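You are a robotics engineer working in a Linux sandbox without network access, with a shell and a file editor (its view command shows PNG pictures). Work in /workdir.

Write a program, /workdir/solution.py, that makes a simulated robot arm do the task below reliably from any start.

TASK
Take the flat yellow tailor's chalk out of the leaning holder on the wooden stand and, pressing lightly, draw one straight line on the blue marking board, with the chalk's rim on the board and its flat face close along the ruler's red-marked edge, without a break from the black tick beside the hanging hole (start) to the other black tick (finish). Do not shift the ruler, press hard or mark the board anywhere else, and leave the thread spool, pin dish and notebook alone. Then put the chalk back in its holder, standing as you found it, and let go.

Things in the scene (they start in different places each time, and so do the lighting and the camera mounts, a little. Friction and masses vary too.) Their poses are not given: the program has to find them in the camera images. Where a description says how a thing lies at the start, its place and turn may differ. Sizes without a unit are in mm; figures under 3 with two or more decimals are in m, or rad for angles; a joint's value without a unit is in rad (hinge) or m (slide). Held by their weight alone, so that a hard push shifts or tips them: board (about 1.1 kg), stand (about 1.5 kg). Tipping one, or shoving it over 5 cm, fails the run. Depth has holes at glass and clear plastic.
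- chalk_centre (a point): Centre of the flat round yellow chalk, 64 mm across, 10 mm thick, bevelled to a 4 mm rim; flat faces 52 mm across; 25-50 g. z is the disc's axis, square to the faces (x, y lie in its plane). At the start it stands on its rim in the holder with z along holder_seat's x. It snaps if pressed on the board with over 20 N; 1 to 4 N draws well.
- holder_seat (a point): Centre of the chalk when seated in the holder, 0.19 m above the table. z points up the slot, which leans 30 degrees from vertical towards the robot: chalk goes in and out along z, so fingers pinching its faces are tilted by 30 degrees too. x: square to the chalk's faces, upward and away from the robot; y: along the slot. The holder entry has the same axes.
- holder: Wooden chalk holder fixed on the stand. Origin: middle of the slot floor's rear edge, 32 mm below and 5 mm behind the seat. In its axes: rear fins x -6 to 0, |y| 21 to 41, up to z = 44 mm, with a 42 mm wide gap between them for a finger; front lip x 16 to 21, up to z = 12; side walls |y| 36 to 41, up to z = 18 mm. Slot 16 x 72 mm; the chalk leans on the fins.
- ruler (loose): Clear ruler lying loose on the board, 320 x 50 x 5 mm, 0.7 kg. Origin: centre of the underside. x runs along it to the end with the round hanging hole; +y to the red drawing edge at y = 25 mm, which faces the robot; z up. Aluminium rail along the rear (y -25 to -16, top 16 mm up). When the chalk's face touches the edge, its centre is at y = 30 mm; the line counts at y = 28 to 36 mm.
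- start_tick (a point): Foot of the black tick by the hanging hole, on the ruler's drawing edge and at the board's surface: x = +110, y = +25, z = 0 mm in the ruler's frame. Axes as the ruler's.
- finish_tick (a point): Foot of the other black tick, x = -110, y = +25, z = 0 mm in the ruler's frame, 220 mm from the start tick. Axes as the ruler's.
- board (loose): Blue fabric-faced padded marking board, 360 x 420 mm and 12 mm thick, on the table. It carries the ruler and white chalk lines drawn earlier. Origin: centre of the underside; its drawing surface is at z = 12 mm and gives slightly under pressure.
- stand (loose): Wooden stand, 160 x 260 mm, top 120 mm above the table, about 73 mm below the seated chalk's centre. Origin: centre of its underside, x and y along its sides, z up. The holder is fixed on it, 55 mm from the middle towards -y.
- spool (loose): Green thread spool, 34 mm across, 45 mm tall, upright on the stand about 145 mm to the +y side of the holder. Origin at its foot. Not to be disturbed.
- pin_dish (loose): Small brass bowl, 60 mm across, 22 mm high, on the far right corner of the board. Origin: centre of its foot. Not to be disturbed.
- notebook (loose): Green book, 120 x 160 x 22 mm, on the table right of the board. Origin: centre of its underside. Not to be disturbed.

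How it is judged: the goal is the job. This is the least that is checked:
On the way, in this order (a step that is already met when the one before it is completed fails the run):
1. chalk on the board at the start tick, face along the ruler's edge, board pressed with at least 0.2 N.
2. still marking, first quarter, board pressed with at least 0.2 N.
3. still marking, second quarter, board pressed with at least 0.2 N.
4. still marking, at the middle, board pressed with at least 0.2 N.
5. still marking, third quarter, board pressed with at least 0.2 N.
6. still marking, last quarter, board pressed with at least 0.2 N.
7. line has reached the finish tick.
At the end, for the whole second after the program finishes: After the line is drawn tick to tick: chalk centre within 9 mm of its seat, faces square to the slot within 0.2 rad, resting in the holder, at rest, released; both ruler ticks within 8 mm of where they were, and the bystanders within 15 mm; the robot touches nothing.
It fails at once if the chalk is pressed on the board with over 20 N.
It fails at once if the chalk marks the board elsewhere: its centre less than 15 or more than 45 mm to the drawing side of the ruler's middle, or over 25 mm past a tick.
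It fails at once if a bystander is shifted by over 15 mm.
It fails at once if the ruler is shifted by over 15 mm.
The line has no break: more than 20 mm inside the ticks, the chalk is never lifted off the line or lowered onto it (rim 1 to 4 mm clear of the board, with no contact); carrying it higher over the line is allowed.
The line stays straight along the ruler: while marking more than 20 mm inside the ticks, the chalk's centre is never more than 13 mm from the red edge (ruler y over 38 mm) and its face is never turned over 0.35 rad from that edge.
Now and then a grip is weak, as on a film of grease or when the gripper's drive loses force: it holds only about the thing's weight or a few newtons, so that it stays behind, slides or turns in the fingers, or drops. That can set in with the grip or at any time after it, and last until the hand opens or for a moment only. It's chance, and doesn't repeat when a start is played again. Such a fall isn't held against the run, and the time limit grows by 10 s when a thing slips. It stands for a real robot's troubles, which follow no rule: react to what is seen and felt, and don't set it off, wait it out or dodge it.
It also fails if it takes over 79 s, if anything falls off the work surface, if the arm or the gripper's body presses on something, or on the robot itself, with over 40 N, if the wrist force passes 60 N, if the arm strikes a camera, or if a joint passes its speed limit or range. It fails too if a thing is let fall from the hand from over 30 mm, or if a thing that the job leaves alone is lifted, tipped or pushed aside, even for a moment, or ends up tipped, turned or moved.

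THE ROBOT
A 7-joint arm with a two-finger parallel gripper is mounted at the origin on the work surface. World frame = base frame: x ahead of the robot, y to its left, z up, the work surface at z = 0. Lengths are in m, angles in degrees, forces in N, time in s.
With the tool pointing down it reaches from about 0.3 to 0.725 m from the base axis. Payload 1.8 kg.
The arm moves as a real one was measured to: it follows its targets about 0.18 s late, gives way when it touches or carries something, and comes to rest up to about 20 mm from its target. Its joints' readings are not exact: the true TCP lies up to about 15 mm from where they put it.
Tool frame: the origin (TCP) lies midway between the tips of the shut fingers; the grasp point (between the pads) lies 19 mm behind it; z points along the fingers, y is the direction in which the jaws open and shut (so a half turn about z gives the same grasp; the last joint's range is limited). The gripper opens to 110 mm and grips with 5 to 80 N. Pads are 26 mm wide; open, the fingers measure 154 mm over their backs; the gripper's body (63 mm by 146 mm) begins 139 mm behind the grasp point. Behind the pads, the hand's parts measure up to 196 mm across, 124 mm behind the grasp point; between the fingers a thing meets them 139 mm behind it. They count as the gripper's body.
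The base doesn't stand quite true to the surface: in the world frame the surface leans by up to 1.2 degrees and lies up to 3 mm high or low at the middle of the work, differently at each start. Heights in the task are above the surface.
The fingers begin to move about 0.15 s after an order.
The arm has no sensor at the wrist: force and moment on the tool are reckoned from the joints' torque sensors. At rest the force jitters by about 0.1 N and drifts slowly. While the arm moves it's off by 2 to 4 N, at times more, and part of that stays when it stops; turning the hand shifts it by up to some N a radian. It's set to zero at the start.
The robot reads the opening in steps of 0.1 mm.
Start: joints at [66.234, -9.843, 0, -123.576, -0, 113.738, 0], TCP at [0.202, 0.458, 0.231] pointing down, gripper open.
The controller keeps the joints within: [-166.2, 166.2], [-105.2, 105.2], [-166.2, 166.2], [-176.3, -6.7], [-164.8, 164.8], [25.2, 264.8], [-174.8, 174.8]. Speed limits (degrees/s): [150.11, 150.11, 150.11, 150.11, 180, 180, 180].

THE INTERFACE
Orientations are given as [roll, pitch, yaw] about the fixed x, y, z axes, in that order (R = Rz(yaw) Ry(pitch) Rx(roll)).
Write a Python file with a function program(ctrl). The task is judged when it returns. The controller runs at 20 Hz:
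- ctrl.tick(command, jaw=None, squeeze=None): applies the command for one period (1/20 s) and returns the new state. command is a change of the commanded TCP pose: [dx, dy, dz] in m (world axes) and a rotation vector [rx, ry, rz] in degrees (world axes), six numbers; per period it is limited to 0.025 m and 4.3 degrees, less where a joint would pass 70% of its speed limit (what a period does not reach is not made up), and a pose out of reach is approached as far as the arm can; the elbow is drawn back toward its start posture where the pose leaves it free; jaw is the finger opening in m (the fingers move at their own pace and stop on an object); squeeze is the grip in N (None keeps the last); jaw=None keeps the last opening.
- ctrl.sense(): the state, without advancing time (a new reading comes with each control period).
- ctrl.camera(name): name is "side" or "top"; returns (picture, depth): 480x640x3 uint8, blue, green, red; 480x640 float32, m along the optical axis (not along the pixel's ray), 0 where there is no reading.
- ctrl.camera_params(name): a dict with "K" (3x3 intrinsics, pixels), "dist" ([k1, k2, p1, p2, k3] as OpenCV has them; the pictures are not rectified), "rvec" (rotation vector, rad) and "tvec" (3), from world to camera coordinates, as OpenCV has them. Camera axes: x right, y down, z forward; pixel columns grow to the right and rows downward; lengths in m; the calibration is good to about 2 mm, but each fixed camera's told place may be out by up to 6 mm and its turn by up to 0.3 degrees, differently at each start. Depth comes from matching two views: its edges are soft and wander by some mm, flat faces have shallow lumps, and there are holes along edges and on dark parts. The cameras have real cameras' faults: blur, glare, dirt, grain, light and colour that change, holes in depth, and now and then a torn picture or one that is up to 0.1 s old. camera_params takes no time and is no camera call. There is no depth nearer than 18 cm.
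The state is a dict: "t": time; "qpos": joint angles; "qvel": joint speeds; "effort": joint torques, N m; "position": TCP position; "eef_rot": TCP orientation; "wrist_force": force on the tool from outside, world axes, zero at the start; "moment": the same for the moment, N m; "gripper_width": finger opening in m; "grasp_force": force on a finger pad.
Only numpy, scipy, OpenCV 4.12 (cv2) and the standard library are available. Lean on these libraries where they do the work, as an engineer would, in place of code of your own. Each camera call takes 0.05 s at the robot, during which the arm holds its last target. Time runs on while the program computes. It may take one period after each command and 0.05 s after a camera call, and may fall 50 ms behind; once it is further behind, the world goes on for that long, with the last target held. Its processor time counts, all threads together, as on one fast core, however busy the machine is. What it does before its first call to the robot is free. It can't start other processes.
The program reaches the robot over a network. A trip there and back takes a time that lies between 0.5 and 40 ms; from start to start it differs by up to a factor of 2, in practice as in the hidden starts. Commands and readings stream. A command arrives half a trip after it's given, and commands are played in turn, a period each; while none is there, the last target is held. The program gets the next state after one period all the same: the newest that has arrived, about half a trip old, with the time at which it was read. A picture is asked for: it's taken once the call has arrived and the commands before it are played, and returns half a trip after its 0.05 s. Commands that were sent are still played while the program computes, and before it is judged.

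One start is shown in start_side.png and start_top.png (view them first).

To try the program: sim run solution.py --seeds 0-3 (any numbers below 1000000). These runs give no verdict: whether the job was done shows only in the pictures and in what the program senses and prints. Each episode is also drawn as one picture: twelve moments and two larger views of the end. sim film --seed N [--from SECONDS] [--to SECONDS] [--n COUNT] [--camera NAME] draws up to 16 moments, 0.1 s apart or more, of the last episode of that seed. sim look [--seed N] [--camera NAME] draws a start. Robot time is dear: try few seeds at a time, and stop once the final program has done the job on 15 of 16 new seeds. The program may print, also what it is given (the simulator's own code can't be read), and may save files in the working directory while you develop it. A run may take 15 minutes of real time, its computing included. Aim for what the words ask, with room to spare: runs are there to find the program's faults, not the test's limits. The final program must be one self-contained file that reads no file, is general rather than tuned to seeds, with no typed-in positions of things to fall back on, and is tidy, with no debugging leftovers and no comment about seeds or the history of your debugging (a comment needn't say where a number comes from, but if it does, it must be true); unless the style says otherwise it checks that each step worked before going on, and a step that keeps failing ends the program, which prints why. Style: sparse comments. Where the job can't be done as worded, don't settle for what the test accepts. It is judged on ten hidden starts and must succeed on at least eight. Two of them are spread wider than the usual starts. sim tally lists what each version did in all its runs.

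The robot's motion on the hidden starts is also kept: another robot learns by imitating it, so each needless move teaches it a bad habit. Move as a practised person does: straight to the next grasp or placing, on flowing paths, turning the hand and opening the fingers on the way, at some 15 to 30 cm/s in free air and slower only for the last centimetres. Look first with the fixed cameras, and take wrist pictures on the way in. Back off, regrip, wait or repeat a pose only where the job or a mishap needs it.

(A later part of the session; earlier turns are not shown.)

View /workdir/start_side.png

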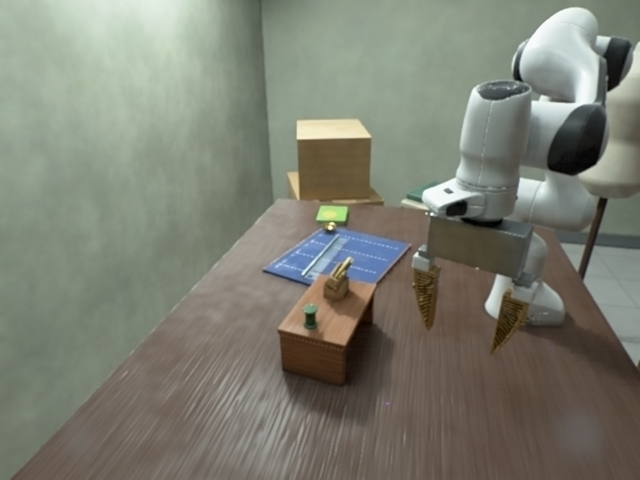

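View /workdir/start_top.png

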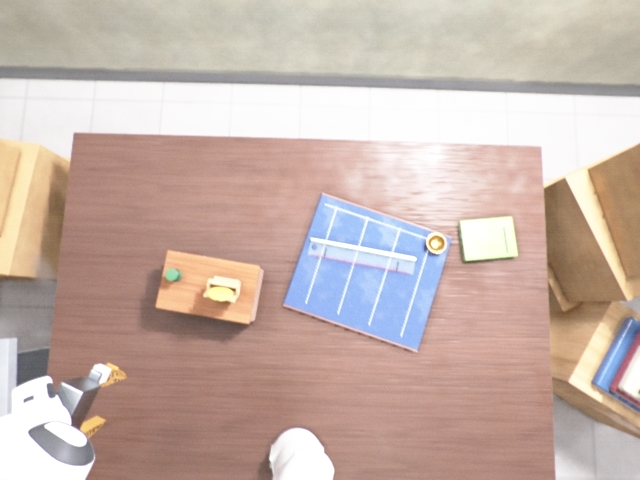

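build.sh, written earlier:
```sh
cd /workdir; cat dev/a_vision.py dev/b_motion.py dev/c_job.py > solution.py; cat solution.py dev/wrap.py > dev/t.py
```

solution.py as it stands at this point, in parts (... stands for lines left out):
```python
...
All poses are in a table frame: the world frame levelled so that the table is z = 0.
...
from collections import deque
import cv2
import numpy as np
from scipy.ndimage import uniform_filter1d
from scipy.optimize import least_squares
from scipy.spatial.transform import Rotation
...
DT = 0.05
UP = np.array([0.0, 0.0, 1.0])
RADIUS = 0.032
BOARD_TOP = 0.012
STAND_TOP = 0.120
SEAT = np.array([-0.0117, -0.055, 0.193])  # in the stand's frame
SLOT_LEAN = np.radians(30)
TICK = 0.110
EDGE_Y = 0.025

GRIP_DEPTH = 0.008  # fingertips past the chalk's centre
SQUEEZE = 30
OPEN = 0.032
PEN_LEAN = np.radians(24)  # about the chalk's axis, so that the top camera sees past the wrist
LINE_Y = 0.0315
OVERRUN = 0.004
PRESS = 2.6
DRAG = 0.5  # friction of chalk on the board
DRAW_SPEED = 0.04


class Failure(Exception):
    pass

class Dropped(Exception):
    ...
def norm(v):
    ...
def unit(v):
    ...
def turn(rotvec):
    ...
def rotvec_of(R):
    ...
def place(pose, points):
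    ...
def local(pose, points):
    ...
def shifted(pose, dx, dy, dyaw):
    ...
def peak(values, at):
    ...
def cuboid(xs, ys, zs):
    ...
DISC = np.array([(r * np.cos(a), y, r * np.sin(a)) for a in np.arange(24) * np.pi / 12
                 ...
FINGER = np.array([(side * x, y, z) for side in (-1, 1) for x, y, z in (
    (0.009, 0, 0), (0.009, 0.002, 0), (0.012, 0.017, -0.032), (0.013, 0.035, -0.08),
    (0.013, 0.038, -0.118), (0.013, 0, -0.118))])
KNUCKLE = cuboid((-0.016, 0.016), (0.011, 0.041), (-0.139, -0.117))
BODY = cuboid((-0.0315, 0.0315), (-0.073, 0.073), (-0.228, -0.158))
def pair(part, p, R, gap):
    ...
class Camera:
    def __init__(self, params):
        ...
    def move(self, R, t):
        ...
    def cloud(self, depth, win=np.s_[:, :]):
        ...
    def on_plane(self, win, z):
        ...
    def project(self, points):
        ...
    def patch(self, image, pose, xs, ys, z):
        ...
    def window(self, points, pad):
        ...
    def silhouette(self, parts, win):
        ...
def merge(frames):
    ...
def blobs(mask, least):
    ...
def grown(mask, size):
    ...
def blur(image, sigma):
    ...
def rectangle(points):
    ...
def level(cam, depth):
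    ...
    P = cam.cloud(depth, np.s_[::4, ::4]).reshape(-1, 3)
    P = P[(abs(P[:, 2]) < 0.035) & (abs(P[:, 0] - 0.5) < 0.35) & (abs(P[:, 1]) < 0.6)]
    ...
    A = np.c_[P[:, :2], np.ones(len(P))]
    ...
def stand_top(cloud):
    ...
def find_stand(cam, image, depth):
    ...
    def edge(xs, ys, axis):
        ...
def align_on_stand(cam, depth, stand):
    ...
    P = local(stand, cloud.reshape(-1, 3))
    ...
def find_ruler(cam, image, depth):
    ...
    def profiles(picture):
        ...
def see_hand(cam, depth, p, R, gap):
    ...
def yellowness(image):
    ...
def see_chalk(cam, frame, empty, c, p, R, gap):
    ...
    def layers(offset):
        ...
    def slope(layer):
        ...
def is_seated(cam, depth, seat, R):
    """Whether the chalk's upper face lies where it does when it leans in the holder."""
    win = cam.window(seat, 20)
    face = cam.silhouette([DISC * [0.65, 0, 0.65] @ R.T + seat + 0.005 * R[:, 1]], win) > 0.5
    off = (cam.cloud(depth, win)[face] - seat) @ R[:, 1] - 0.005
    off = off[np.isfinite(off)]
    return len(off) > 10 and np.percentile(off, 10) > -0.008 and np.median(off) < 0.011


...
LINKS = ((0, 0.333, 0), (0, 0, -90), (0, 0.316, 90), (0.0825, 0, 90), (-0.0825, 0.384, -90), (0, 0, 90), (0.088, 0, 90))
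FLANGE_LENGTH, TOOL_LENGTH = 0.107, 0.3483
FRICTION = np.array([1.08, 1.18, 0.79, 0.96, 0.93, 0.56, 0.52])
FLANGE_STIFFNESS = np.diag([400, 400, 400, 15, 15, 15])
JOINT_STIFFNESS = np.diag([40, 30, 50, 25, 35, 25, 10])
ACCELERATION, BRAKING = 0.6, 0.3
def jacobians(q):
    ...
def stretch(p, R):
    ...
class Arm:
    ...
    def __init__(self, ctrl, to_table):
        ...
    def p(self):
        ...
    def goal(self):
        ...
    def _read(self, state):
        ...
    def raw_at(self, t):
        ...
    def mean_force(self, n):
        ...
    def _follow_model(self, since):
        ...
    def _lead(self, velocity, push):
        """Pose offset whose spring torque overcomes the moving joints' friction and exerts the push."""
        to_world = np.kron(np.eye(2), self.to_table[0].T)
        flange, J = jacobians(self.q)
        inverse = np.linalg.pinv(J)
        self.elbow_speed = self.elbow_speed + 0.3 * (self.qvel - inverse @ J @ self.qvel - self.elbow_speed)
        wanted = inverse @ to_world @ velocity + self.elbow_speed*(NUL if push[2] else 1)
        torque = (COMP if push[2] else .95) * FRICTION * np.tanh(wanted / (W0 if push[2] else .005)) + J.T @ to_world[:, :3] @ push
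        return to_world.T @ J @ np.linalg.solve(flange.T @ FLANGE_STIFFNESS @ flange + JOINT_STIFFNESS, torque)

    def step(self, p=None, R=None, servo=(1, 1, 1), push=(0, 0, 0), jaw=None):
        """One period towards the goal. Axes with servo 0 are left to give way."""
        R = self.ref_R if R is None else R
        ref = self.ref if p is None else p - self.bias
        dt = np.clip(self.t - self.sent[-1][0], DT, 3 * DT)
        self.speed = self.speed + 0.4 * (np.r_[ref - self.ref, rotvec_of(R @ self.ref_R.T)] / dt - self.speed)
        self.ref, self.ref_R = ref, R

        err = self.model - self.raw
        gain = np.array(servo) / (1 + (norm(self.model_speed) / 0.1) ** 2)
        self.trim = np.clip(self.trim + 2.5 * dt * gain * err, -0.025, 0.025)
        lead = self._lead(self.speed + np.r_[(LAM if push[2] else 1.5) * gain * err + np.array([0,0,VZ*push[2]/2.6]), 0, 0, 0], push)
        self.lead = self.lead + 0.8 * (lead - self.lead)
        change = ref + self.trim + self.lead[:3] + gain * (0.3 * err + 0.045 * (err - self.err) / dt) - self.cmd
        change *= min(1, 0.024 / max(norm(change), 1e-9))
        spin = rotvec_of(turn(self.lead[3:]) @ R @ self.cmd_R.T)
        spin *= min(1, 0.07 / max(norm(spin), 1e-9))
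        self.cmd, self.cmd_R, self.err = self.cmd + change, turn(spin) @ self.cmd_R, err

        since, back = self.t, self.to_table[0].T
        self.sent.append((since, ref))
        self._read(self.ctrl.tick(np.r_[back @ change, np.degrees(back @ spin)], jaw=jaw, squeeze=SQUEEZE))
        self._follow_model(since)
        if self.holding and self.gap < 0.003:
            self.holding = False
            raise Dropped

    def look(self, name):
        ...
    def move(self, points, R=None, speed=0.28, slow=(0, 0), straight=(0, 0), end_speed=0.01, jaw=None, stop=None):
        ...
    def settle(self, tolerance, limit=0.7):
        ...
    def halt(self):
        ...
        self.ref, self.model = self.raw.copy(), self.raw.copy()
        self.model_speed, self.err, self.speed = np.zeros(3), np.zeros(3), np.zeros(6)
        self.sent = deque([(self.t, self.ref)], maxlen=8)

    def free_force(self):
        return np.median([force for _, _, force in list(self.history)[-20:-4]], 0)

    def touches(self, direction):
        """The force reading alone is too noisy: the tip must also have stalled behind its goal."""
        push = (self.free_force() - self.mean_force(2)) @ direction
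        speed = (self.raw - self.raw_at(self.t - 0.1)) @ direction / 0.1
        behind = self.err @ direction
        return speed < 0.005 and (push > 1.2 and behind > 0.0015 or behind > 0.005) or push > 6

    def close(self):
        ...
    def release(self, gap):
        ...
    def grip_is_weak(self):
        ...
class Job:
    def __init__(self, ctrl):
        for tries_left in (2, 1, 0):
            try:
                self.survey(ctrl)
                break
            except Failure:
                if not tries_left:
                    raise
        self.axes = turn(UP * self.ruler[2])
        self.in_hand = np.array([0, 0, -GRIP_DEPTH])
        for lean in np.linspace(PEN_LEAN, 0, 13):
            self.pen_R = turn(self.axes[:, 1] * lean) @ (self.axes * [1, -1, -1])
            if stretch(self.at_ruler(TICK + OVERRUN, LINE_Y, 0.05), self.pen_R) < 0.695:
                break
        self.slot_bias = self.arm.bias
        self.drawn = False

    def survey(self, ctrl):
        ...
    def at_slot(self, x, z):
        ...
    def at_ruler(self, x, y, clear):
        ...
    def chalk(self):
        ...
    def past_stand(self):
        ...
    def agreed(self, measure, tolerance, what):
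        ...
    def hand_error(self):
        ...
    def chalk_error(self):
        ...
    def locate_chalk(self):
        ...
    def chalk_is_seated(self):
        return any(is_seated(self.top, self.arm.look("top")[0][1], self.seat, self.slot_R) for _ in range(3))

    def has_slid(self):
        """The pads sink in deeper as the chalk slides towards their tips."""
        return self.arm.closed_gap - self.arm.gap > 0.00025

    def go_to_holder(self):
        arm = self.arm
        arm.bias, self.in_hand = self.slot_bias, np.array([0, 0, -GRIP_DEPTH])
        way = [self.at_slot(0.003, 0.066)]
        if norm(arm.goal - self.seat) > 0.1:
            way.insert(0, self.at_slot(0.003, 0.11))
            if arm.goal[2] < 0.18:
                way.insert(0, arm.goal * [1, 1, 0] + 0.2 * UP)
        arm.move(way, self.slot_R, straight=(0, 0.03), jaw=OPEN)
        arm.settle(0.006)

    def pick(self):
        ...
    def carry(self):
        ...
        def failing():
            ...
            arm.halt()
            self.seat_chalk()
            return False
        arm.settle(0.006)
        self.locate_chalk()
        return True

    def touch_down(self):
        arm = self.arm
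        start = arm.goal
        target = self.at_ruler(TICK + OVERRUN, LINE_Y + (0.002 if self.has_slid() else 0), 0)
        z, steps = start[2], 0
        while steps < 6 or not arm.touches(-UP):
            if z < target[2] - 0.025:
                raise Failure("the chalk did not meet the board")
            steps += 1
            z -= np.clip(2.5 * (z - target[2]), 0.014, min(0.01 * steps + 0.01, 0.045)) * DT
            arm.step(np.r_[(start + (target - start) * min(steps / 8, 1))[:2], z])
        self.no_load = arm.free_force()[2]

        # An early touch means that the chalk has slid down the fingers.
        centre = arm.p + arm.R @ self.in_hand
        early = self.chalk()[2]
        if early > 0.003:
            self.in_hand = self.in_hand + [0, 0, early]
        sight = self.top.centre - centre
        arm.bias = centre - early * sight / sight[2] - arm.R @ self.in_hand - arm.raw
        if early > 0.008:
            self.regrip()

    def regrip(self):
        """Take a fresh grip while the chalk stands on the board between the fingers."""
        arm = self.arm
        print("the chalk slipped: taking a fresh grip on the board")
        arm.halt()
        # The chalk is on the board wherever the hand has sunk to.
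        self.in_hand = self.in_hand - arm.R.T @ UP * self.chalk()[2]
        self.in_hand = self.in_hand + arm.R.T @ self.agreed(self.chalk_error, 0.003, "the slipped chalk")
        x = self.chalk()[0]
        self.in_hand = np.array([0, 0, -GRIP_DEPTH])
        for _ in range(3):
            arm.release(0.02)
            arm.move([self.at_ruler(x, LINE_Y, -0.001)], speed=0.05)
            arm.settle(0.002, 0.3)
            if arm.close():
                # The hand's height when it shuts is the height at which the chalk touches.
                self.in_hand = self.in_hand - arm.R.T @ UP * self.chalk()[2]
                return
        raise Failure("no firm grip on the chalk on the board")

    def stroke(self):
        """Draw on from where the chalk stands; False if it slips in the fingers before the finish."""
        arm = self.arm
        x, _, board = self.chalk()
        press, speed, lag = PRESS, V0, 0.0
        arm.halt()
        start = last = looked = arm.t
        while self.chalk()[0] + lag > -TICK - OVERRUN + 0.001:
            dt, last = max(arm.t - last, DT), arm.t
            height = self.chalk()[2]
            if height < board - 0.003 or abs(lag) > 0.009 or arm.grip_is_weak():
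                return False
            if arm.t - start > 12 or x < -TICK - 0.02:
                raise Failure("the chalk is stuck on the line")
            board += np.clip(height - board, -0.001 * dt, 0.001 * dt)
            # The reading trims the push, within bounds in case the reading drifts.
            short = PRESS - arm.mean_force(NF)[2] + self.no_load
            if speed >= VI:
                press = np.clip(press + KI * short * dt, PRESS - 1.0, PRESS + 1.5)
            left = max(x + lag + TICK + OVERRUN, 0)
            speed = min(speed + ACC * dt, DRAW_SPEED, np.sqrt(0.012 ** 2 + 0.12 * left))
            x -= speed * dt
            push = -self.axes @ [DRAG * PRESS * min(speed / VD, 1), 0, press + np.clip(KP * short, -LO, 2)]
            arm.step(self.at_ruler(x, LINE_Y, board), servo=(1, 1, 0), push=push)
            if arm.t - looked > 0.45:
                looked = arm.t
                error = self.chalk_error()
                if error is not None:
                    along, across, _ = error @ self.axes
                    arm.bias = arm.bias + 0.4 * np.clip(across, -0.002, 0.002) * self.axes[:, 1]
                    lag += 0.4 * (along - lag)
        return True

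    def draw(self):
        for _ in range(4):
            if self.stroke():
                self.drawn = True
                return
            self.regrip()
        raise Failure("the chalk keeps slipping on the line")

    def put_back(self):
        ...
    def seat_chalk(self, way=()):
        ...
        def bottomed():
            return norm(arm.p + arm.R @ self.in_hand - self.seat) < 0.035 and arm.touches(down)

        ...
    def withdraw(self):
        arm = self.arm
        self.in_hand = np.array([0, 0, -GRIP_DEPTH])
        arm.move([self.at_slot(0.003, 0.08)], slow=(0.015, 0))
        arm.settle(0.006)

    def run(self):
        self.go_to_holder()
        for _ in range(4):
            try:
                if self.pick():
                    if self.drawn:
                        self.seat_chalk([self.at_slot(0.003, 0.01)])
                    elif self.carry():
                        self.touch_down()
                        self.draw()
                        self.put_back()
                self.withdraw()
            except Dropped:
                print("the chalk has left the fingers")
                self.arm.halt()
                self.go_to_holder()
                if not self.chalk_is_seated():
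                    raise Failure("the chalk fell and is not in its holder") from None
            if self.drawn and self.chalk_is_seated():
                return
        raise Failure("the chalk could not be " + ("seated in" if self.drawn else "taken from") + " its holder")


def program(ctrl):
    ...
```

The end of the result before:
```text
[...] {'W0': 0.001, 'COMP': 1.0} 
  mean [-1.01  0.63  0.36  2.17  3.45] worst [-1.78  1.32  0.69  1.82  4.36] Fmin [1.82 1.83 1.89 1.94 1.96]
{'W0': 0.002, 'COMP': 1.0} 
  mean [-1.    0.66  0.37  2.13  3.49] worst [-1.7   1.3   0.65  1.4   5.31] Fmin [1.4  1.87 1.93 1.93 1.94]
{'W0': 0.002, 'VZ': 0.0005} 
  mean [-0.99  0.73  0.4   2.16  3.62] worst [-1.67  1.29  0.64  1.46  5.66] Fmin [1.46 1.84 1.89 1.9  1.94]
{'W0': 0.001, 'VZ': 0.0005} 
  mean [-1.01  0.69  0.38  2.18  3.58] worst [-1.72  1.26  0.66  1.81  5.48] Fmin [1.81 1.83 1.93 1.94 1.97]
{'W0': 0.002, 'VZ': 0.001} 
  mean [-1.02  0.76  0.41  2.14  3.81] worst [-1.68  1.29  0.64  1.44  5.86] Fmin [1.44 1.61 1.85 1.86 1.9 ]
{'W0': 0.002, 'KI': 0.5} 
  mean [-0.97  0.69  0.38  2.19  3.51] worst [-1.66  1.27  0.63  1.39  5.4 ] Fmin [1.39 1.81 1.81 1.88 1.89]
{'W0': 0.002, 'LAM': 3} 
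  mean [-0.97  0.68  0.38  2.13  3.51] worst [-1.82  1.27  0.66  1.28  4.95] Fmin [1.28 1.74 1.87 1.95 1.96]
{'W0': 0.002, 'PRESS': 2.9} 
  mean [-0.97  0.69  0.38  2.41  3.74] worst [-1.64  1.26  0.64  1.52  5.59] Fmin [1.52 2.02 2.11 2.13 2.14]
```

```bash
cd /workdir; python3 - <<'E'
s=open('dev/b_motion.py').read()
s=s.replace("        torque = (COMP if push[2] else .95) * FRICTION * np.tanh(wanted / (W0 if push[2] else .005)) +","        # In contact the friction has to be switched over at once, or the force dips as a joint reverses.\n        switch = 0.001 if any(push) else 0.005\n        torque = 0.95 * FRICTION * np.tanh(wanted / switch) +").replace("np.r_[(LAM if push[2] else 1.5) * gain * err + np.array([0,0,VZ*push[2]/2.6]), 0, 0, 0], push)","np.r_[1.5 * gain * err, 0, 0, 0], push)").replace("*(NUL if push[2] else 1)","")
s=s.replace("def touches(self, direction):","def touches(self, direction, least=1.2):").replace("return speed < 0.005 and (push > 1.2 and behind > 0.0015 or behind > 0.005) or push > 6","return speed < 0.005 and behind > 0.0015 and push > least or push > least + 5")
open('dev/b_motion.py','w').write(s)
s=open('dev/a_vision.py').read()
s=s.replace("PRESS = 2.6","PRESS = 2.7").replace("off = off[np.isfinite(off)]","off = off[off < 0.03]  # neither holes nor the hand")
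s=s.replace("OVERRUN = 0.004\n","OVERRUN = 0.004\nLEEWAY = 0.013  # how far below its expected height the board may be met\n")
open('dev/a_vision.py','w').write(s)
s=open('dev/c_job.py').read()
s=s[:s.index("\nNF,VI")]
a=s.index("    def touch_down");b=s.index("    def draw(")
s=s[:a]+'''    def touch_down(self):
        arm = self.arm
        start = arm.goal
        target = self.at_ruler(TICK + OVERRUN, LINE_Y + (0.002 if self.has_slid() else 0), 0)
        z, steps, felt = start[2], 0, False
        while not felt and self.chalk()[2] > -LEEWAY:
            if z < target[2] - 2 * LEEWAY:
                raise Failure("the hand does not come down to the board")
            steps += 1
            z -= np.clip(2.5 * (z - target[2]), 0.014, min(0.01 * steps + 0.01, 0.045)) * DT
            arm.step(np.r_[(start + (target - start) * min(steps / 8, 1))[:2], z])
            felt = steps > 5 and arm.touches(-UP)
        self.no_load = arm.free_force()[2]

        # An early touch means that the chalk has slid down the fingers; none, that it is sliding up them.
        early = self.chalk()[2] if felt else -LEEWAY / 2
        centre = arm.p + arm.R @ self.in_hand
        sight = self.top.centre - centre
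        if early > 0.003:
            self.in_hand = self.in_hand + [0, 0, early]
        arm.bias = centre - early * sight / sight[2] - arm.R @ self.in_hand - arm.raw
        if early > 0.008 or not felt:
            self.regrip()

    def regrip(self):
        """Take a fresh grip while the chalk stands on the board between the fingers."""
        arm = self.arm
        print("the chalk slipped: taking a fresh grip on the board")
        arm.halt()
        self.note_on_board()
        error = self.chalk_error()
        x = self.chalk()[0] + (0 if error is None else error @ self.axes[:, 0])
        self.in_hand = CENTRED
        for _ in range(3):
            arm.release(0.02)
            arm.move([self.at_ruler(x, LINE_Y, 0)], speed=0.03)
            arm.settle(0.0015, 0.4)
            if arm.close():
                self.note_on_board()
                return
        raise Failure("no firm grip on the chalk on the board")

    def note_on_board(self):
        self.in_hand = self.in_hand - self.arm.R.T @ UP * self.chalk()[2]

    def stroke(self):
        """Draw on from where the chalk stands; False if it slips in the fingers before the finish."""
        arm = self.arm
        arm.halt()
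        x, _, board = self.chalk()
        press, speed, lag = PRESS, 0.0, 0.0
        last = looked = arm.t
        while self.chalk()[0] + lag > -TICK - OVERRUN + 0.001:
            dt, last = max(arm.t - last, DT), arm.t
            here, _, height = self.chalk()
            if height < board - 0.003 or abs(lag) > 0.009 or arm.grip_is_weak():
                return False
            if here - x > 0.025:
                raise Failure("the chalk is stuck on the line")
            board += np.clip(height - board, -0.001 * dt, 0.001 * dt)
            # Once all joints are sliding the force reading trims the push, within bounds as it may drift.
            if speed > 0.03:
                short = PRESS - (arm.F[2] - self.no_load)
                press = np.clip(press + 0.6 * short * dt, PRESS - 1.0, PRESS + 1.5)
            left = max(x + lag + TICK + OVERRUN, 0)
            speed = min(speed + 0.03 * dt, DRAW_SPEED, np.sqrt(0.012 ** 2 + 0.12 * left))
            x -= speed * dt
            push = -self.axes @ [DRAG * PRESS * min(speed / 0.005, 1), 0, press]
            arm.step(self.at_ruler(x, LINE_Y, board), servo=(1, 1, 0), push=push)
            if arm.t - looked > 0.5:
                looked = arm.t
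                error = self.chalk_error()
                if error is not None:
                    along, across, _ = error @ self.axes
                    arm.bias = arm.bias + 0.4 * np.clip(across, -0.002, 0.002) * self.axes[:, 1]
                    lag += 0.4 * np.clip(along - lag, -0.012, 0.012)
        return True

'''+s[b:]
s=s.replace('''            return norm(arm.p + arm.R @ self.in_hand - self.seat) < 0.035 and arm.touches(down)
''','''            away = norm(arm.p + arm.R @ self.in_hand - self.seat)
            return away < 0.04 and arm.touches(down, 1.2 if away < 0.012 else 3.5)
''')
a=s.index("    def go_to_holder");b=s.index("    def pick(")
s=s[:a]+'''    def approach(self):
        self.arm.move([self.at_slot(0.003, 0.11), self.at_slot(0.003, 0.066)], self.slot_R,
                      straight=(0, 0.03), jaw=OPEN)
        self.arm.settle(0.006)

'''+s[b:]
s=s.replace("        self.go_to_holder()\n        for","        self.approach()\n        for")
s=s.replace('''                self.arm.halt()
                self.go_to_holder()
                if not self.chalk_is_seated():
                    raise Failure("the chalk fell and is not in its holder") from None
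''','''                self.arm.halt()
                if norm(self.arm.p - self.seat) > 0.12:
                    raise Failure("the chalk fell away from its holder") from None
                self.withdraw()
                if not self.chalk_is_seated():
                    raise Failure("the chalk fell and is not in its holder") from None
''').replace("arm.move([self.at_slot(0.003, 0.08)], slow=(0.015, 0))","arm.move([self.at_slot(0.003, 0.08)], self.slot_R, slow=(0.015, 0), jaw=OPEN)").replace("np.array([0, 0, -GRIP_DEPTH])","CENTRED")
open('dev/c_job.py','w').write(s)
s=open('dev/a_vision.py').read()
s=s.replace("GRIP_DEPTH = 0.008  # fingertips past the chalk's centre","CENTRED = np.array([0, 0, -0.008])  # the chalk's centre in the tool frame, in a good grip")
open('dev/a_vision.py','w').write(s)
E
sh dev/build.sh; sed -n '/- motion/,$p' solution.py
sed -i "s/^CASES=.*/CASES={8428:('draw',6.0,99,.00999),6709:('carry',.3,99,.0115),6729:('touch_down',1.15,99,.00997),6556:('carry',1.3,.2,.0104),5018:('carry',1.6,.2,.0103),5193:('put_back',1.2,.2,.0103)}/" dev/inj.py; cat dev/t.py dev/inj.py > dev/t2.py; sim run dev/t2.py --seeds 0,1,3,4,6,7 > dev/o.txt; python3 dev/summ.py dev/o.txt
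```

```text
# ---------------------------------------------------------------- motion

# The arm's links (a, d, alpha), joint friction in N m, and stiffness at the flange and in the joints.
LINKS = ((0, 0.333, 0), (0, 0, -90), (0, 0.316, 90), (0.0825, 0, 90), (-0.0825, 0.384, -90), (0, 0, 90), (0.088, 0, 90))
FLANGE_LENGTH, TOOL_LENGTH = 0.107, 0.3483
FRICTION = np.array([1.08, 1.18, 0.79, 0.96, 0.93, 0.56, 0.52])
FLANGE_STIFFNESS = np.diag([400, 400, 400, 15, 15, 15])
JOINT_STIFFNESS = np.diag([40, 30, 50, 25, 35, 25, 10])
ACCELERATION, BRAKING = 0.6, 0.3


def jacobians(q):
    """Jacobians of the flange and of the TCP in world axes."""
    R, p, axes, origins = np.eye(3), np.zeros(3), [], []
    for (a, d, alpha), angle in zip(LINKS, q):
        R = R @ turn([np.radians(alpha), 0, 0])
        p = p + R @ [a, 0, d]
        R = R @ turn(UP * angle)
        axes.append(R[:, 2])
        origins.append(p)
    return [np.c_[np.cross(axes, p + length * R[:, 2] - origins), axes].T for length in (FLANGE_LENGTH, TOOL_LENGTH)]


def stretch(p, R):
    """Distance from the shoulder to the wrist centre for a TCP pose."""
    arm = p - TOOL_LENGTH * R[:, 2] - LINKS[0][1] * UP
    return norm(arm - LINKS[6][0] * unit(arm - (arm @ R[:, 2]) * R[:, 2]))


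class Arm:
    """Follows a goal with the measured TCP. bias is the true TCP less its reading."""

    def __init__(self, ctrl, to_table):
        self.ctrl, self.to_table = ctrl, to_table
        self.history = deque(maxlen=40)
        self.grips = deque(maxlen=5)
        self.holding, self.closed_gap = False, 0.0
        self._read(ctrl.sense())
        self.ref, self.cmd, self.model = (self.raw.copy() for _ in range(3))
        self.bias, self.model_speed, self.err, self.trim = (np.zeros(3) for _ in range(4))
        self.speed, self.lead, self.elbow_speed = np.zeros(6), np.zeros(6), np.zeros(7)
        self.ref_R = self.cmd_R = self.R
        self.sent = deque([(self.t, self.ref)], maxlen=8)

    @property
    def p(self):
        return self.raw + self.bias

    @property
    def goal(self):
        return self.ref + self.bias

    def _read(self, state):
        R, t = self.to_table
        self.t, self.gap = state["t"], state["gripper_width"]
        self.q, self.qvel = np.radians(state["qpos"]), np.radians(state["qvel"])
        self.raw = R @ state["position"] + t
        self.R = R @ Rotation.from_euler("xyz", state["eef_rot"], degrees=True).as_matrix()
        self.F = R @ state["wrist_force"]
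        self.grips.append(state["grasp_force"])
        self.history.append((self.t, self.raw, self.F))

    def raw_at(self, t):
        times, raws, _ = zip(*self.history)
        return np.array([np.interp(t, times, axis) for axis in np.transpose(raws)])

    def mean_force(self, n):
        return np.mean([force for _, _, force in list(self.history)[-n:]], 0)

    def _follow_model(self, since):
        """Where a frictionless arm with the same lag would be by now."""
        times, refs = zip(*self.sent)
        n = max(round((self.t - since) / 0.0125), 1)
        h = (self.t - since) / n
        for i in range(n):
            u = np.array([np.interp(since + i * h - 0.11, times, axis) for axis in np.transpose(refs)])
            self.model_speed = self.model_speed + h * (110 * (u - self.model) - 15 * self.model_speed)
            self.model = self.model + h * self.model_speed

    def _lead(self, velocity, push):
        """Pose offset whose spring torque overcomes the moving joints' friction and exerts the push."""
        to_world = np.kron(np.eye(2), self.to_table[0].T)
        flange, J = jacobians(self.q)
        inverse = np.linalg.pinv(J)
        self.elbow_speed = self.elbow_speed + 0.3 * (self.qvel - inverse @ J @ self.qvel - self.elbow_speed)
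        wanted = inverse @ to_world @ velocity + self.elbow_speed
        # In contact the friction has to be switched over at once, or the force dips as a joint reverses.
        switch = 0.001 if any(push) else 0.005
        torque = 0.95 * FRICTION * np.tanh(wanted / switch) + J.T @ to_world[:, :3] @ push
        return to_world.T @ J @ np.linalg.solve(flange.T @ FLANGE_STIFFNESS @ flange + JOINT_STIFFNESS, torque)

    def step(self, p=None, R=None, servo=(1, 1, 1), push=(0, 0, 0), jaw=None):
        """One period towards the goal. Axes with servo 0 are left to give way."""
        R = self.ref_R if R is None else R
        ref = self.ref if p is None else p - self.bias
        dt = np.clip(self.t - self.sent[-1][0], DT, 3 * DT)
        self.speed = self.speed + 0.4 * (np.r_[ref - self.ref, rotvec_of(R @ self.ref_R.T)] / dt - self.speed)
        self.ref, self.ref_R = ref, R

        err = self.model - self.raw
        gain = np.array(servo) / (1 + (norm(self.model_speed) / 0.1) ** 2)
        self.trim = np.clip(self.trim + 2.5 * dt * gain * err, -0.025, 0.025)
        lead = self._lead(self.speed + np.r_[1.5 * gain * err, 0, 0, 0], push)
        self.lead = self.lead + 0.8 * (lead - self.lead)
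        change = ref + self.trim + self.lead[:3] + gain * (0.3 * err + 0.045 * (err - self.err) / dt) - self.cmd
        change *= min(1, 0.024 / max(norm(change), 1e-9))
        spin = rotvec_of(turn(self.lead[3:]) @ R @ self.cmd_R.T)
        spin *= min(1, 0.07 / max(norm(spin), 1e-9))
        self.cmd, self.cmd_R, self.err = self.cmd + change, turn(spin) @ self.cmd_R, err

        since, back = self.t, self.to_table[0].T
        self.sent.append((since, ref))
        self._read(self.ctrl.tick(np.r_[back @ change, np.degrees(back @ spin)], jaw=jaw, squeeze=SQUEEZE))
        self._follow_model(since)
        if self.holding and self.gap < 0.003:
            self.holding = False
            raise Dropped

    def look(self, name):
        """A picture and the TCP reading at the time it was taken."""
        since = self.t
        frame = self.ctrl.camera(name)
        self._read(self.ctrl.sense())
        self._follow_model(since)
        return frame, self.raw_at(self.t - 0.07)

    def move(self, points, R=None, speed=0.28, slow=(0, 0), straight=(0, 0), end_speed=0.01, jaw=None, stop=None):
        """Glide through the points with rounded corners; True if stop() ended it early.

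        slow: lengths at the start and end taken gently; straight: those in which the hand does not turn.
        """
        points = np.vstack([self.goal, points])
        knots = np.r_[0, np.cumsum(np.linalg.norm(np.diff(points, axis=0), axis=1))]
        length = max(knots[-1], 1e-6)
        arc = np.linspace(0, length, int(length / 0.001) + 3)
        path = np.pad([np.interp(arc, knots, axis) for axis in points.T], ((0, 0), (50, 50)),
                      "reflect", reflect_type="odd")
        path = uniform_filter1d(uniform_filter1d(path, 41), 41)[:, 50:-50]
        R0 = self.ref_R
        spin = np.zeros(3) if R is None else rotvec_of(R @ R0.T)
        if sum(straight) > 0.6 * length:
            straight = (0.2 * length, 0.2 * length)
        turning = length - sum(straight)
        speed = min(speed, 0.7 * turning / max(norm(spin), 1e-6))

        ds, left = arc[1], length - arc
        bend = np.linalg.norm(np.gradient(np.gradient(path, ds, axis=1), ds, axis=1), axis=0)
        top = np.minimum(speed, np.sqrt(0.6 / np.maximum(bend, 1e-6)))
        top[arc < slow[0]] = np.minimum(top, 0.08)[arc < slow[0]]
        top[left < slow[1]] = np.minimum(top, np.minimum(0.06, end_speed + 4 * left))[left < slow[1]]
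        top[-1] = end_speed
        top = np.sqrt(np.minimum.accumulate((top ** 2 + 2 * BRAKING * arc)[::-1])[::-1] - 2 * BRAKING * arc)
        s = v = 0.0
        while s < length:
            v = min(v + ACCELERATION * DT * (0.5 if s < slow[0] else 1), np.interp(s, arc, top))
            if length - s < slow[1]:
                astray = norm(np.cross(self.err, unit(path[:, -1] - path[:, -2])))
                v = min(v, 0.06 / (1 + (astray / 0.004) ** 4) + 0.01)
            s = min(s + v * DT, length)
            f = np.clip((s - straight[0]) / turning, 0, 1)
            self.step(np.array([np.interp(s, arc, axis) for axis in path]),
                      turn(spin * f * f * (3 - 2 * f)) @ R0, jaw=jaw)
            if stop and stop():
                return True
        return False

    def settle(self, tolerance, limit=0.7):
        end = self.t + limit
        while self.t < end and max(norm(self.ref - self.raw), 0.1 * norm(self.model_speed)) > tolerance:
            self.step()

    def halt(self):
        """Give up the rest of a move and stay where the arm is."""
        self.ref, self.model = self.raw.copy(), self.raw.copy()
        self.model_speed, self.err, self.speed = np.zeros(3), np.zeros(3), np.zeros(6)
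        self.sent = deque([(self.t, self.ref)], maxlen=8)

    def free_force(self):
        return np.median([force for _, _, force in list(self.history)[-20:-4]], 0)

    def touches(self, direction, least=1.2):
        """The force reading alone is too noisy: the tip must also have stalled behind its goal."""
        push = (self.free_force() - self.mean_force(2)) @ direction
        speed = (self.raw - self.raw_at(self.t - 0.1)) @ direction / 0.1
        behind = self.err @ direction
        return speed < 0.005 and behind > 0.0015 and push > least or push > least + 5

    def close(self):
        """Shut the fingers; True if they hold something as thick as the chalk, firmly."""
        for jaw in np.arange(self.gap - 0.004, 0.007, -0.004):
            self.step(jaw=jaw, servo=(0, 0, 0))
        for _ in range(12):
            self.step(jaw=0.0, servo=(0, 0, 0))
            if min(list(self.grips)[-2:]) > 0.8 * SQUEEZE or self.gap < 0.003:
                break
        self.holding, self.closed_gap = self.gap > 0.005, self.gap
        return self.holding and self.gap < 0.012 and self.grips[-1] > 0.8 * SQUEEZE

    def release(self, gap):
        self.holding = False
        for _ in range(20):
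            self.step(jaw=gap, servo=(0, 0, 0))
            if self.gap > gap - 0.003:
                return
        raise Failure("the fingers do not open")

    def grip_is_weak(self):
        return max(self.grips) < 0.5 * SQUEEZE


# ---------------------------------------------------------------- the job

class Job:
    def __init__(self, ctrl):
        for tries_left in (2, 1, 0):
            try:
                self.survey(ctrl)
                break
            except Failure:
                if not tries_left:
                    raise
        self.axes = turn(UP * self.ruler[2])
        self.in_hand = CENTRED
        for lean in np.linspace(PEN_LEAN, 0, 13):
            self.pen_R = turn(self.axes[:, 1] * lean) @ (self.axes * [1, -1, -1])
            if stretch(self.at_ruler(TICK + OVERRUN, LINE_Y, 0.05), self.pen_R) < 0.695:
                break
        self.slot_bias = self.arm.bias
        self.drawn = False

    def survey(self, ctrl):
        self.top, self.side = Camera(ctrl.camera_params("top")), Camera(ctrl.camera_params("side"))
        self.empty, depth = merge([ctrl.camera("top") for _ in range(4)])
        side_depth = merge([ctrl.camera("side") for _ in range(3)])[1]
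        to_table = level(self.top, depth)
        level(self.side, side_depth)
        stand = find_stand(self.top, self.empty, depth)
        align_on_stand(self.side, side_depth, stand)
        self.ruler = find_ruler(self.top, self.empty, depth)
        self.seat = place(stand, SEAT)
        self.slot = turn(UP * stand[2]) @ turn([0, -SLOT_LEAN, 0])
        self.slot_R = self.slot[:, [1, 0, 2]] * [1, 1, -1]
        if not is_seated(self.top, depth, self.seat, self.slot_R):
            raise Failure("the chalk is not in its holder")
        self.arm = arm = Arm(ctrl, to_table)
        p = see_hand(self.side, side_depth, arm.p - 0.008 * UP, arm.R, arm.gap)
        if p is not None:
            arm.bias = p - arm.raw

    def at_slot(self, x, z):
        """TCP that puts the chalk's centre at (x, 0, z) from its seat."""
        return self.seat + self.slot @ [x, 0, z] - self.slot_R @ self.in_hand

    def at_ruler(self, x, y, clear):
        """TCP that puts the chalk at (x, y) in the ruler's frame, its rim clear above the board."""
        return place(self.ruler, [x, y, BOARD_TOP + RADIUS + clear]) - self.pen_R @ self.in_hand

    def chalk(self):
        """The chalk's place as at_ruler takes it."""
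        return local(self.ruler, self.arm.p + self.arm.R @ self.in_hand) - (BOARD_TOP + RADIUS) * UP

    def past_stand(self):
        return (0.7 * self.at_ruler(TICK, LINE_Y, 0) + 0.3 * self.seat) * [1, 1, 0] + 0.2 * UP

    def agreed(self, measure, tolerance, what):
        """Mean of two measurements that agree, since a picture can be torn or stale."""
        found = []
        for _ in range(8):
            new = measure()
            if new is None:
                continue
            for old in found:
                if norm(new - old) < tolerance:
                    return (new + old) / 2
            found.append(new)
        raise Failure(f"could not see {what}")

    def hand_error(self):
        arm = self.arm
        (_, depth), raw = arm.look("side")
        seen = see_hand(self.side, depth, raw + arm.bias, arm.R, arm.gap)
        return None if seen is None else seen - raw - arm.bias

    def chalk_error(self):
        arm = self.arm
        frame, raw = arm.look("top")
        p = raw + arm.bias
        c = p + arm.R @ self.in_hand
        seen = see_chalk(self.top, frame, self.empty, c, p, arm.R, arm.gap)
        return None if seen is None else seen - c

    def locate_chalk(self):
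        self.arm.bias = self.arm.bias + self.agreed(self.chalk_error, 0.002, "the chalk in the fingers")

    def chalk_is_seated(self):
        return any(is_seated(self.top, self.arm.look("top")[0][1], self.seat, self.slot_R) for _ in range(3))

    def has_slid(self):
        """The pads sink in deeper as the chalk slides towards their tips."""
        return self.arm.closed_gap - self.arm.gap > 0.00025

    def approach(self):
        self.arm.move([self.at_slot(0.003, 0.11), self.at_slot(0.003, 0.066)], self.slot_R,
                      straight=(0, 0.03), jaw=OPEN)
        self.arm.settle(0.006)

    def pick(self):
        """From above the holder; True once the chalk is firmly in hand."""
        arm = self.arm
        arm.bias = self.slot_bias = arm.bias + self.agreed(self.hand_error, 0.003, "the fingers")
        free = arm.mean_force(4)
        if arm.move([self.at_slot(0.003, 0.04), self.at_slot(0.003, 0)], speed=0.12, slow=(0, 0.025),
                    stop=lambda: norm(arm.mean_force(2) - free) > 7):
            arm.halt()
            return False
        arm.settle(0.002)
        if not arm.close():
            arm.release(OPEN)
            return False
        return True

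    def carry(self):
        """To just above the start tick; False if the grip failed while the chalk was still over its holder."""
        arm = self.arm

        def failing():
            return norm(arm.p - self.seat) < 0.06 and (arm.grip_is_weak() or arm.closed_gap - arm.gap > 0.0008)

        above = [self.at_ruler(TICK + OVERRUN, LINE_Y + 0.002, clear) for clear in (0.07, 0.03)]
        if arm.move([self.at_slot(0.011, 0.07), self.past_stand(), *above], self.pen_R,
                    slow=(0.02, 0), straight=(0.05, 0.03), stop=failing):
            arm.halt()
            self.seat_chalk()
            return False
        arm.settle(0.006)
        self.locate_chalk()
        return True

    def touch_down(self):
        arm = self.arm
        start = arm.goal
        target = self.at_ruler(TICK + OVERRUN, LINE_Y + (0.002 if self.has_slid() else 0), 0)
        z, steps, felt = start[2], 0, False
        while not felt and self.chalk()[2] > -LEEWAY:
            if z < target[2] - 2 * LEEWAY:
                raise Failure("the hand does not come down to the board")
            steps += 1
            z -= np.clip(2.5 * (z - target[2]), 0.014, min(0.01 * steps + 0.01, 0.045)) * DT
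            arm.step(np.r_[(start + (target - start) * min(steps / 8, 1))[:2], z])
            felt = steps > 5 and arm.touches(-UP)
        self.no_load = arm.free_force()[2]

        # An early touch means that the chalk has slid down the fingers; none, that it is sliding up them.
        early = self.chalk()[2] if felt else -LEEWAY / 2
        centre = arm.p + arm.R @ self.in_hand
        sight = self.top.centre - centre
        if early > 0.003:
            self.in_hand = self.in_hand + [0, 0, early]
        arm.bias = centre - early * sight / sight[2] - arm.R @ self.in_hand - arm.raw
        if early > 0.008 or not felt:
            self.regrip()

    def regrip(self):
        """Take a fresh grip while the chalk stands on the board between the fingers."""
        arm = self.arm
        print("the chalk slipped: taking a fresh grip on the board")
        arm.halt()
        self.note_on_board()
        error = self.chalk_error()
        x = self.chalk()[0] + (0 if error is None else error @ self.axes[:, 0])
        self.in_hand = CENTRED
        for _ in range(3):
            arm.release(0.02)
            arm.move([self.at_ruler(x, LINE_Y, 0)], speed=0.03)
            arm.settle(0.0015, 0.4)
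            if arm.close():
                self.note_on_board()
                return
        raise Failure("no firm grip on the chalk on the board")

    def note_on_board(self):
        self.in_hand = self.in_hand - self.arm.R.T @ UP * self.chalk()[2]

    def stroke(self):
        """Draw on from where the chalk stands; False if it slips in the fingers before the finish."""
        arm = self.arm
        arm.halt()
        x, _, board = self.chalk()
        press, speed, lag = PRESS, 0.0, 0.0
        last = looked = arm.t
        while self.chalk()[0] + lag > -TICK - OVERRUN + 0.001:
            dt, last = max(arm.t - last, DT), arm.t
            here, _, height = self.chalk()
            if height < board - 0.003 or abs(lag) > 0.009 or arm.grip_is_weak():
                return False
            if here - x > 0.025:
                raise Failure("the chalk is stuck on the line")
            board += np.clip(height - board, -0.001 * dt, 0.001 * dt)
            # Once all joints are sliding the force reading trims the push, within bounds as it may drift.
            if speed > 0.03:
                short = PRESS - (arm.F[2] - self.no_load)
                press = np.clip(press + 0.6 * short * dt, PRESS - 1.0, PRESS + 1.5)
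            left = max(x + lag + TICK + OVERRUN, 0)
            speed = min(speed + 0.03 * dt, DRAW_SPEED, np.sqrt(0.012 ** 2 + 0.12 * left))
            x -= speed * dt
            push = -self.axes @ [DRAG * PRESS * min(speed / 0.005, 1), 0, press]
            arm.step(self.at_ruler(x, LINE_Y, board), servo=(1, 1, 0), push=push)
            if arm.t - looked > 0.5:
                looked = arm.t
                error = self.chalk_error()
                if error is not None:
                    along, across, _ = error @ self.axes
                    arm.bias = arm.bias + 0.4 * np.clip(across, -0.002, 0.002) * self.axes[:, 1]
                    lag += 0.4 * np.clip(along - lag, -0.012, 0.012)
        return True

    def draw(self):
        for _ in range(4):
            if self.stroke():
                self.drawn = True
                return
            self.regrip()
        raise Failure("the chalk keeps slipping on the line")

    def put_back(self):
        arm = self.arm
        arm.halt()
        lift = arm.goal + self.axes @ [0, 0.005, 0.045] - arm.bias + self.slot_bias
        arm.bias = self.slot_bias
        self.seat_chalk([lift, self.past_stand() + 0.03 * UP, self.at_slot(0.014, 0.085)])

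    def seat_chalk(self, way=()):
        """Slide the chalk down the slot until it stops, and let go."""
        arm = self.arm
        down = -self.slot[:, 2]

        def bottomed():
            away = norm(arm.p + arm.R @ self.in_hand - self.seat)
            return away < 0.04 and arm.touches(down, 1.2 if away < 0.012 else 3.5)

        stopped = arm.move([*way, self.at_slot(0.004, 0.004)], self.slot_R, slow=(0.008, 0.045),
                           straight=(0.03, 0.08), end_speed=0.014, stop=bottomed)
        if not stopped:
            for z in np.arange(0.003, -0.012, -0.0007):
                arm.step(self.at_slot(max(0.0025, z + 0.001), z))
                if bottomed():
                    break
        arm.halt()
        arm.release(OPEN)

    def withdraw(self):
        arm = self.arm
        self.in_hand = CENTRED
        arm.move([self.at_slot(0.003, 0.08)], self.slot_R, slow=(0.015, 0), jaw=OPEN)
        arm.settle(0.006)

    def run(self):
        self.approach()
        for _ in range(4):
            try:
                if self.pick():
                    if self.drawn:
                        self.seat_chalk([self.at_slot(0.003, 0.01)])
                    elif self.carry():
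                        self.touch_down()
                        self.draw()
                        self.put_back()
                self.withdraw()
            except Dropped:
                print("the chalk has left the fingers")
                self.arm.halt()
                if norm(self.arm.p - self.seat) > 0.12:
                    raise Failure("the chalk fell away from its holder") from None
                self.withdraw()
                if not self.chalk_is_seated():
                    raise Failure("the chalk fell and is not in its holder") from None
            if self.drawn and self.chalk_is_seated():
                return
        raise Failure("the chalk could not be " + ("seated in" if self.drawn else "taken from") + " its holder")


def program(ctrl):
    try:
        Job(ctrl).run()
        print("done: the line is drawn and the chalk is back in its holder")
    except Failure as why:
        print("stopped:", why)
seed 0 r8428 T=23.8 W=4.08 js=0.27 y[28.8 32.3] seen[30.6 32.0] 13/13 x[114 -112] al -1.3 F[-1.4 4.9] after -1.6 dz[-3.8 2.3] ruler 0.9 weak 4 gap[8.2 11.2] 
      early -5.2 lean 24 | the chalk slipped: taking a fresh grip on the board | done: the line is drawn and the chalk is back in its holder
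seed 1 r6709 T=28.6 W=18.93 js=0.45 y[30.7 32.1] seen[30.5 32.4] 12/12 x[114 -113] al 1.7 F[2.1 4.3] after -0.8 dz[-0.1 0.5] ruler 1.0 weak 38 gap[8.4 10.6] 
      early -2.9 lean 24 | done: the line is drawn and the chalk is back in its holder
seed 3 r6729 T=24.7 W=4.91 js=0.24 y[30.2 32.3] seen[29.8 32.7] 11/12 x[113 -116] al 4.0 F[-0.2 4.4] after -1.2 dz[2.2 2.7] ruler 2.4 weak 22 gap[8.5 11.0] 
      the chalk slipped: taking a fresh grip on the board | early -9.0 lean 24 | done: the line is drawn and the chalk is back in its holder
seed 4 r6556 T=6.6 W=2.19 js=0.28 ?IndexError('list index out of range') weak 7 gap[8.5 11.0] 
      the chalk has left the fingers | stopped: the chalk fell away from its holder
seed 6 r5018 T=6.7 W=1.7 js=0.25 ?IndexError('list index out of range') weak 7 gap[8.4 11.0] 
      the chalk has left the fingers | stopped: the chalk fell away from its holder
seed 7 r5193 T=17.9 W=3.29 js=0.3 ?IndexError('list index out of range') weak 6 gap[8.4 10.6] 
      early -3.4 lean 24 | the chalk has left the fingers | stopped: the chalk fell away from its holder
```

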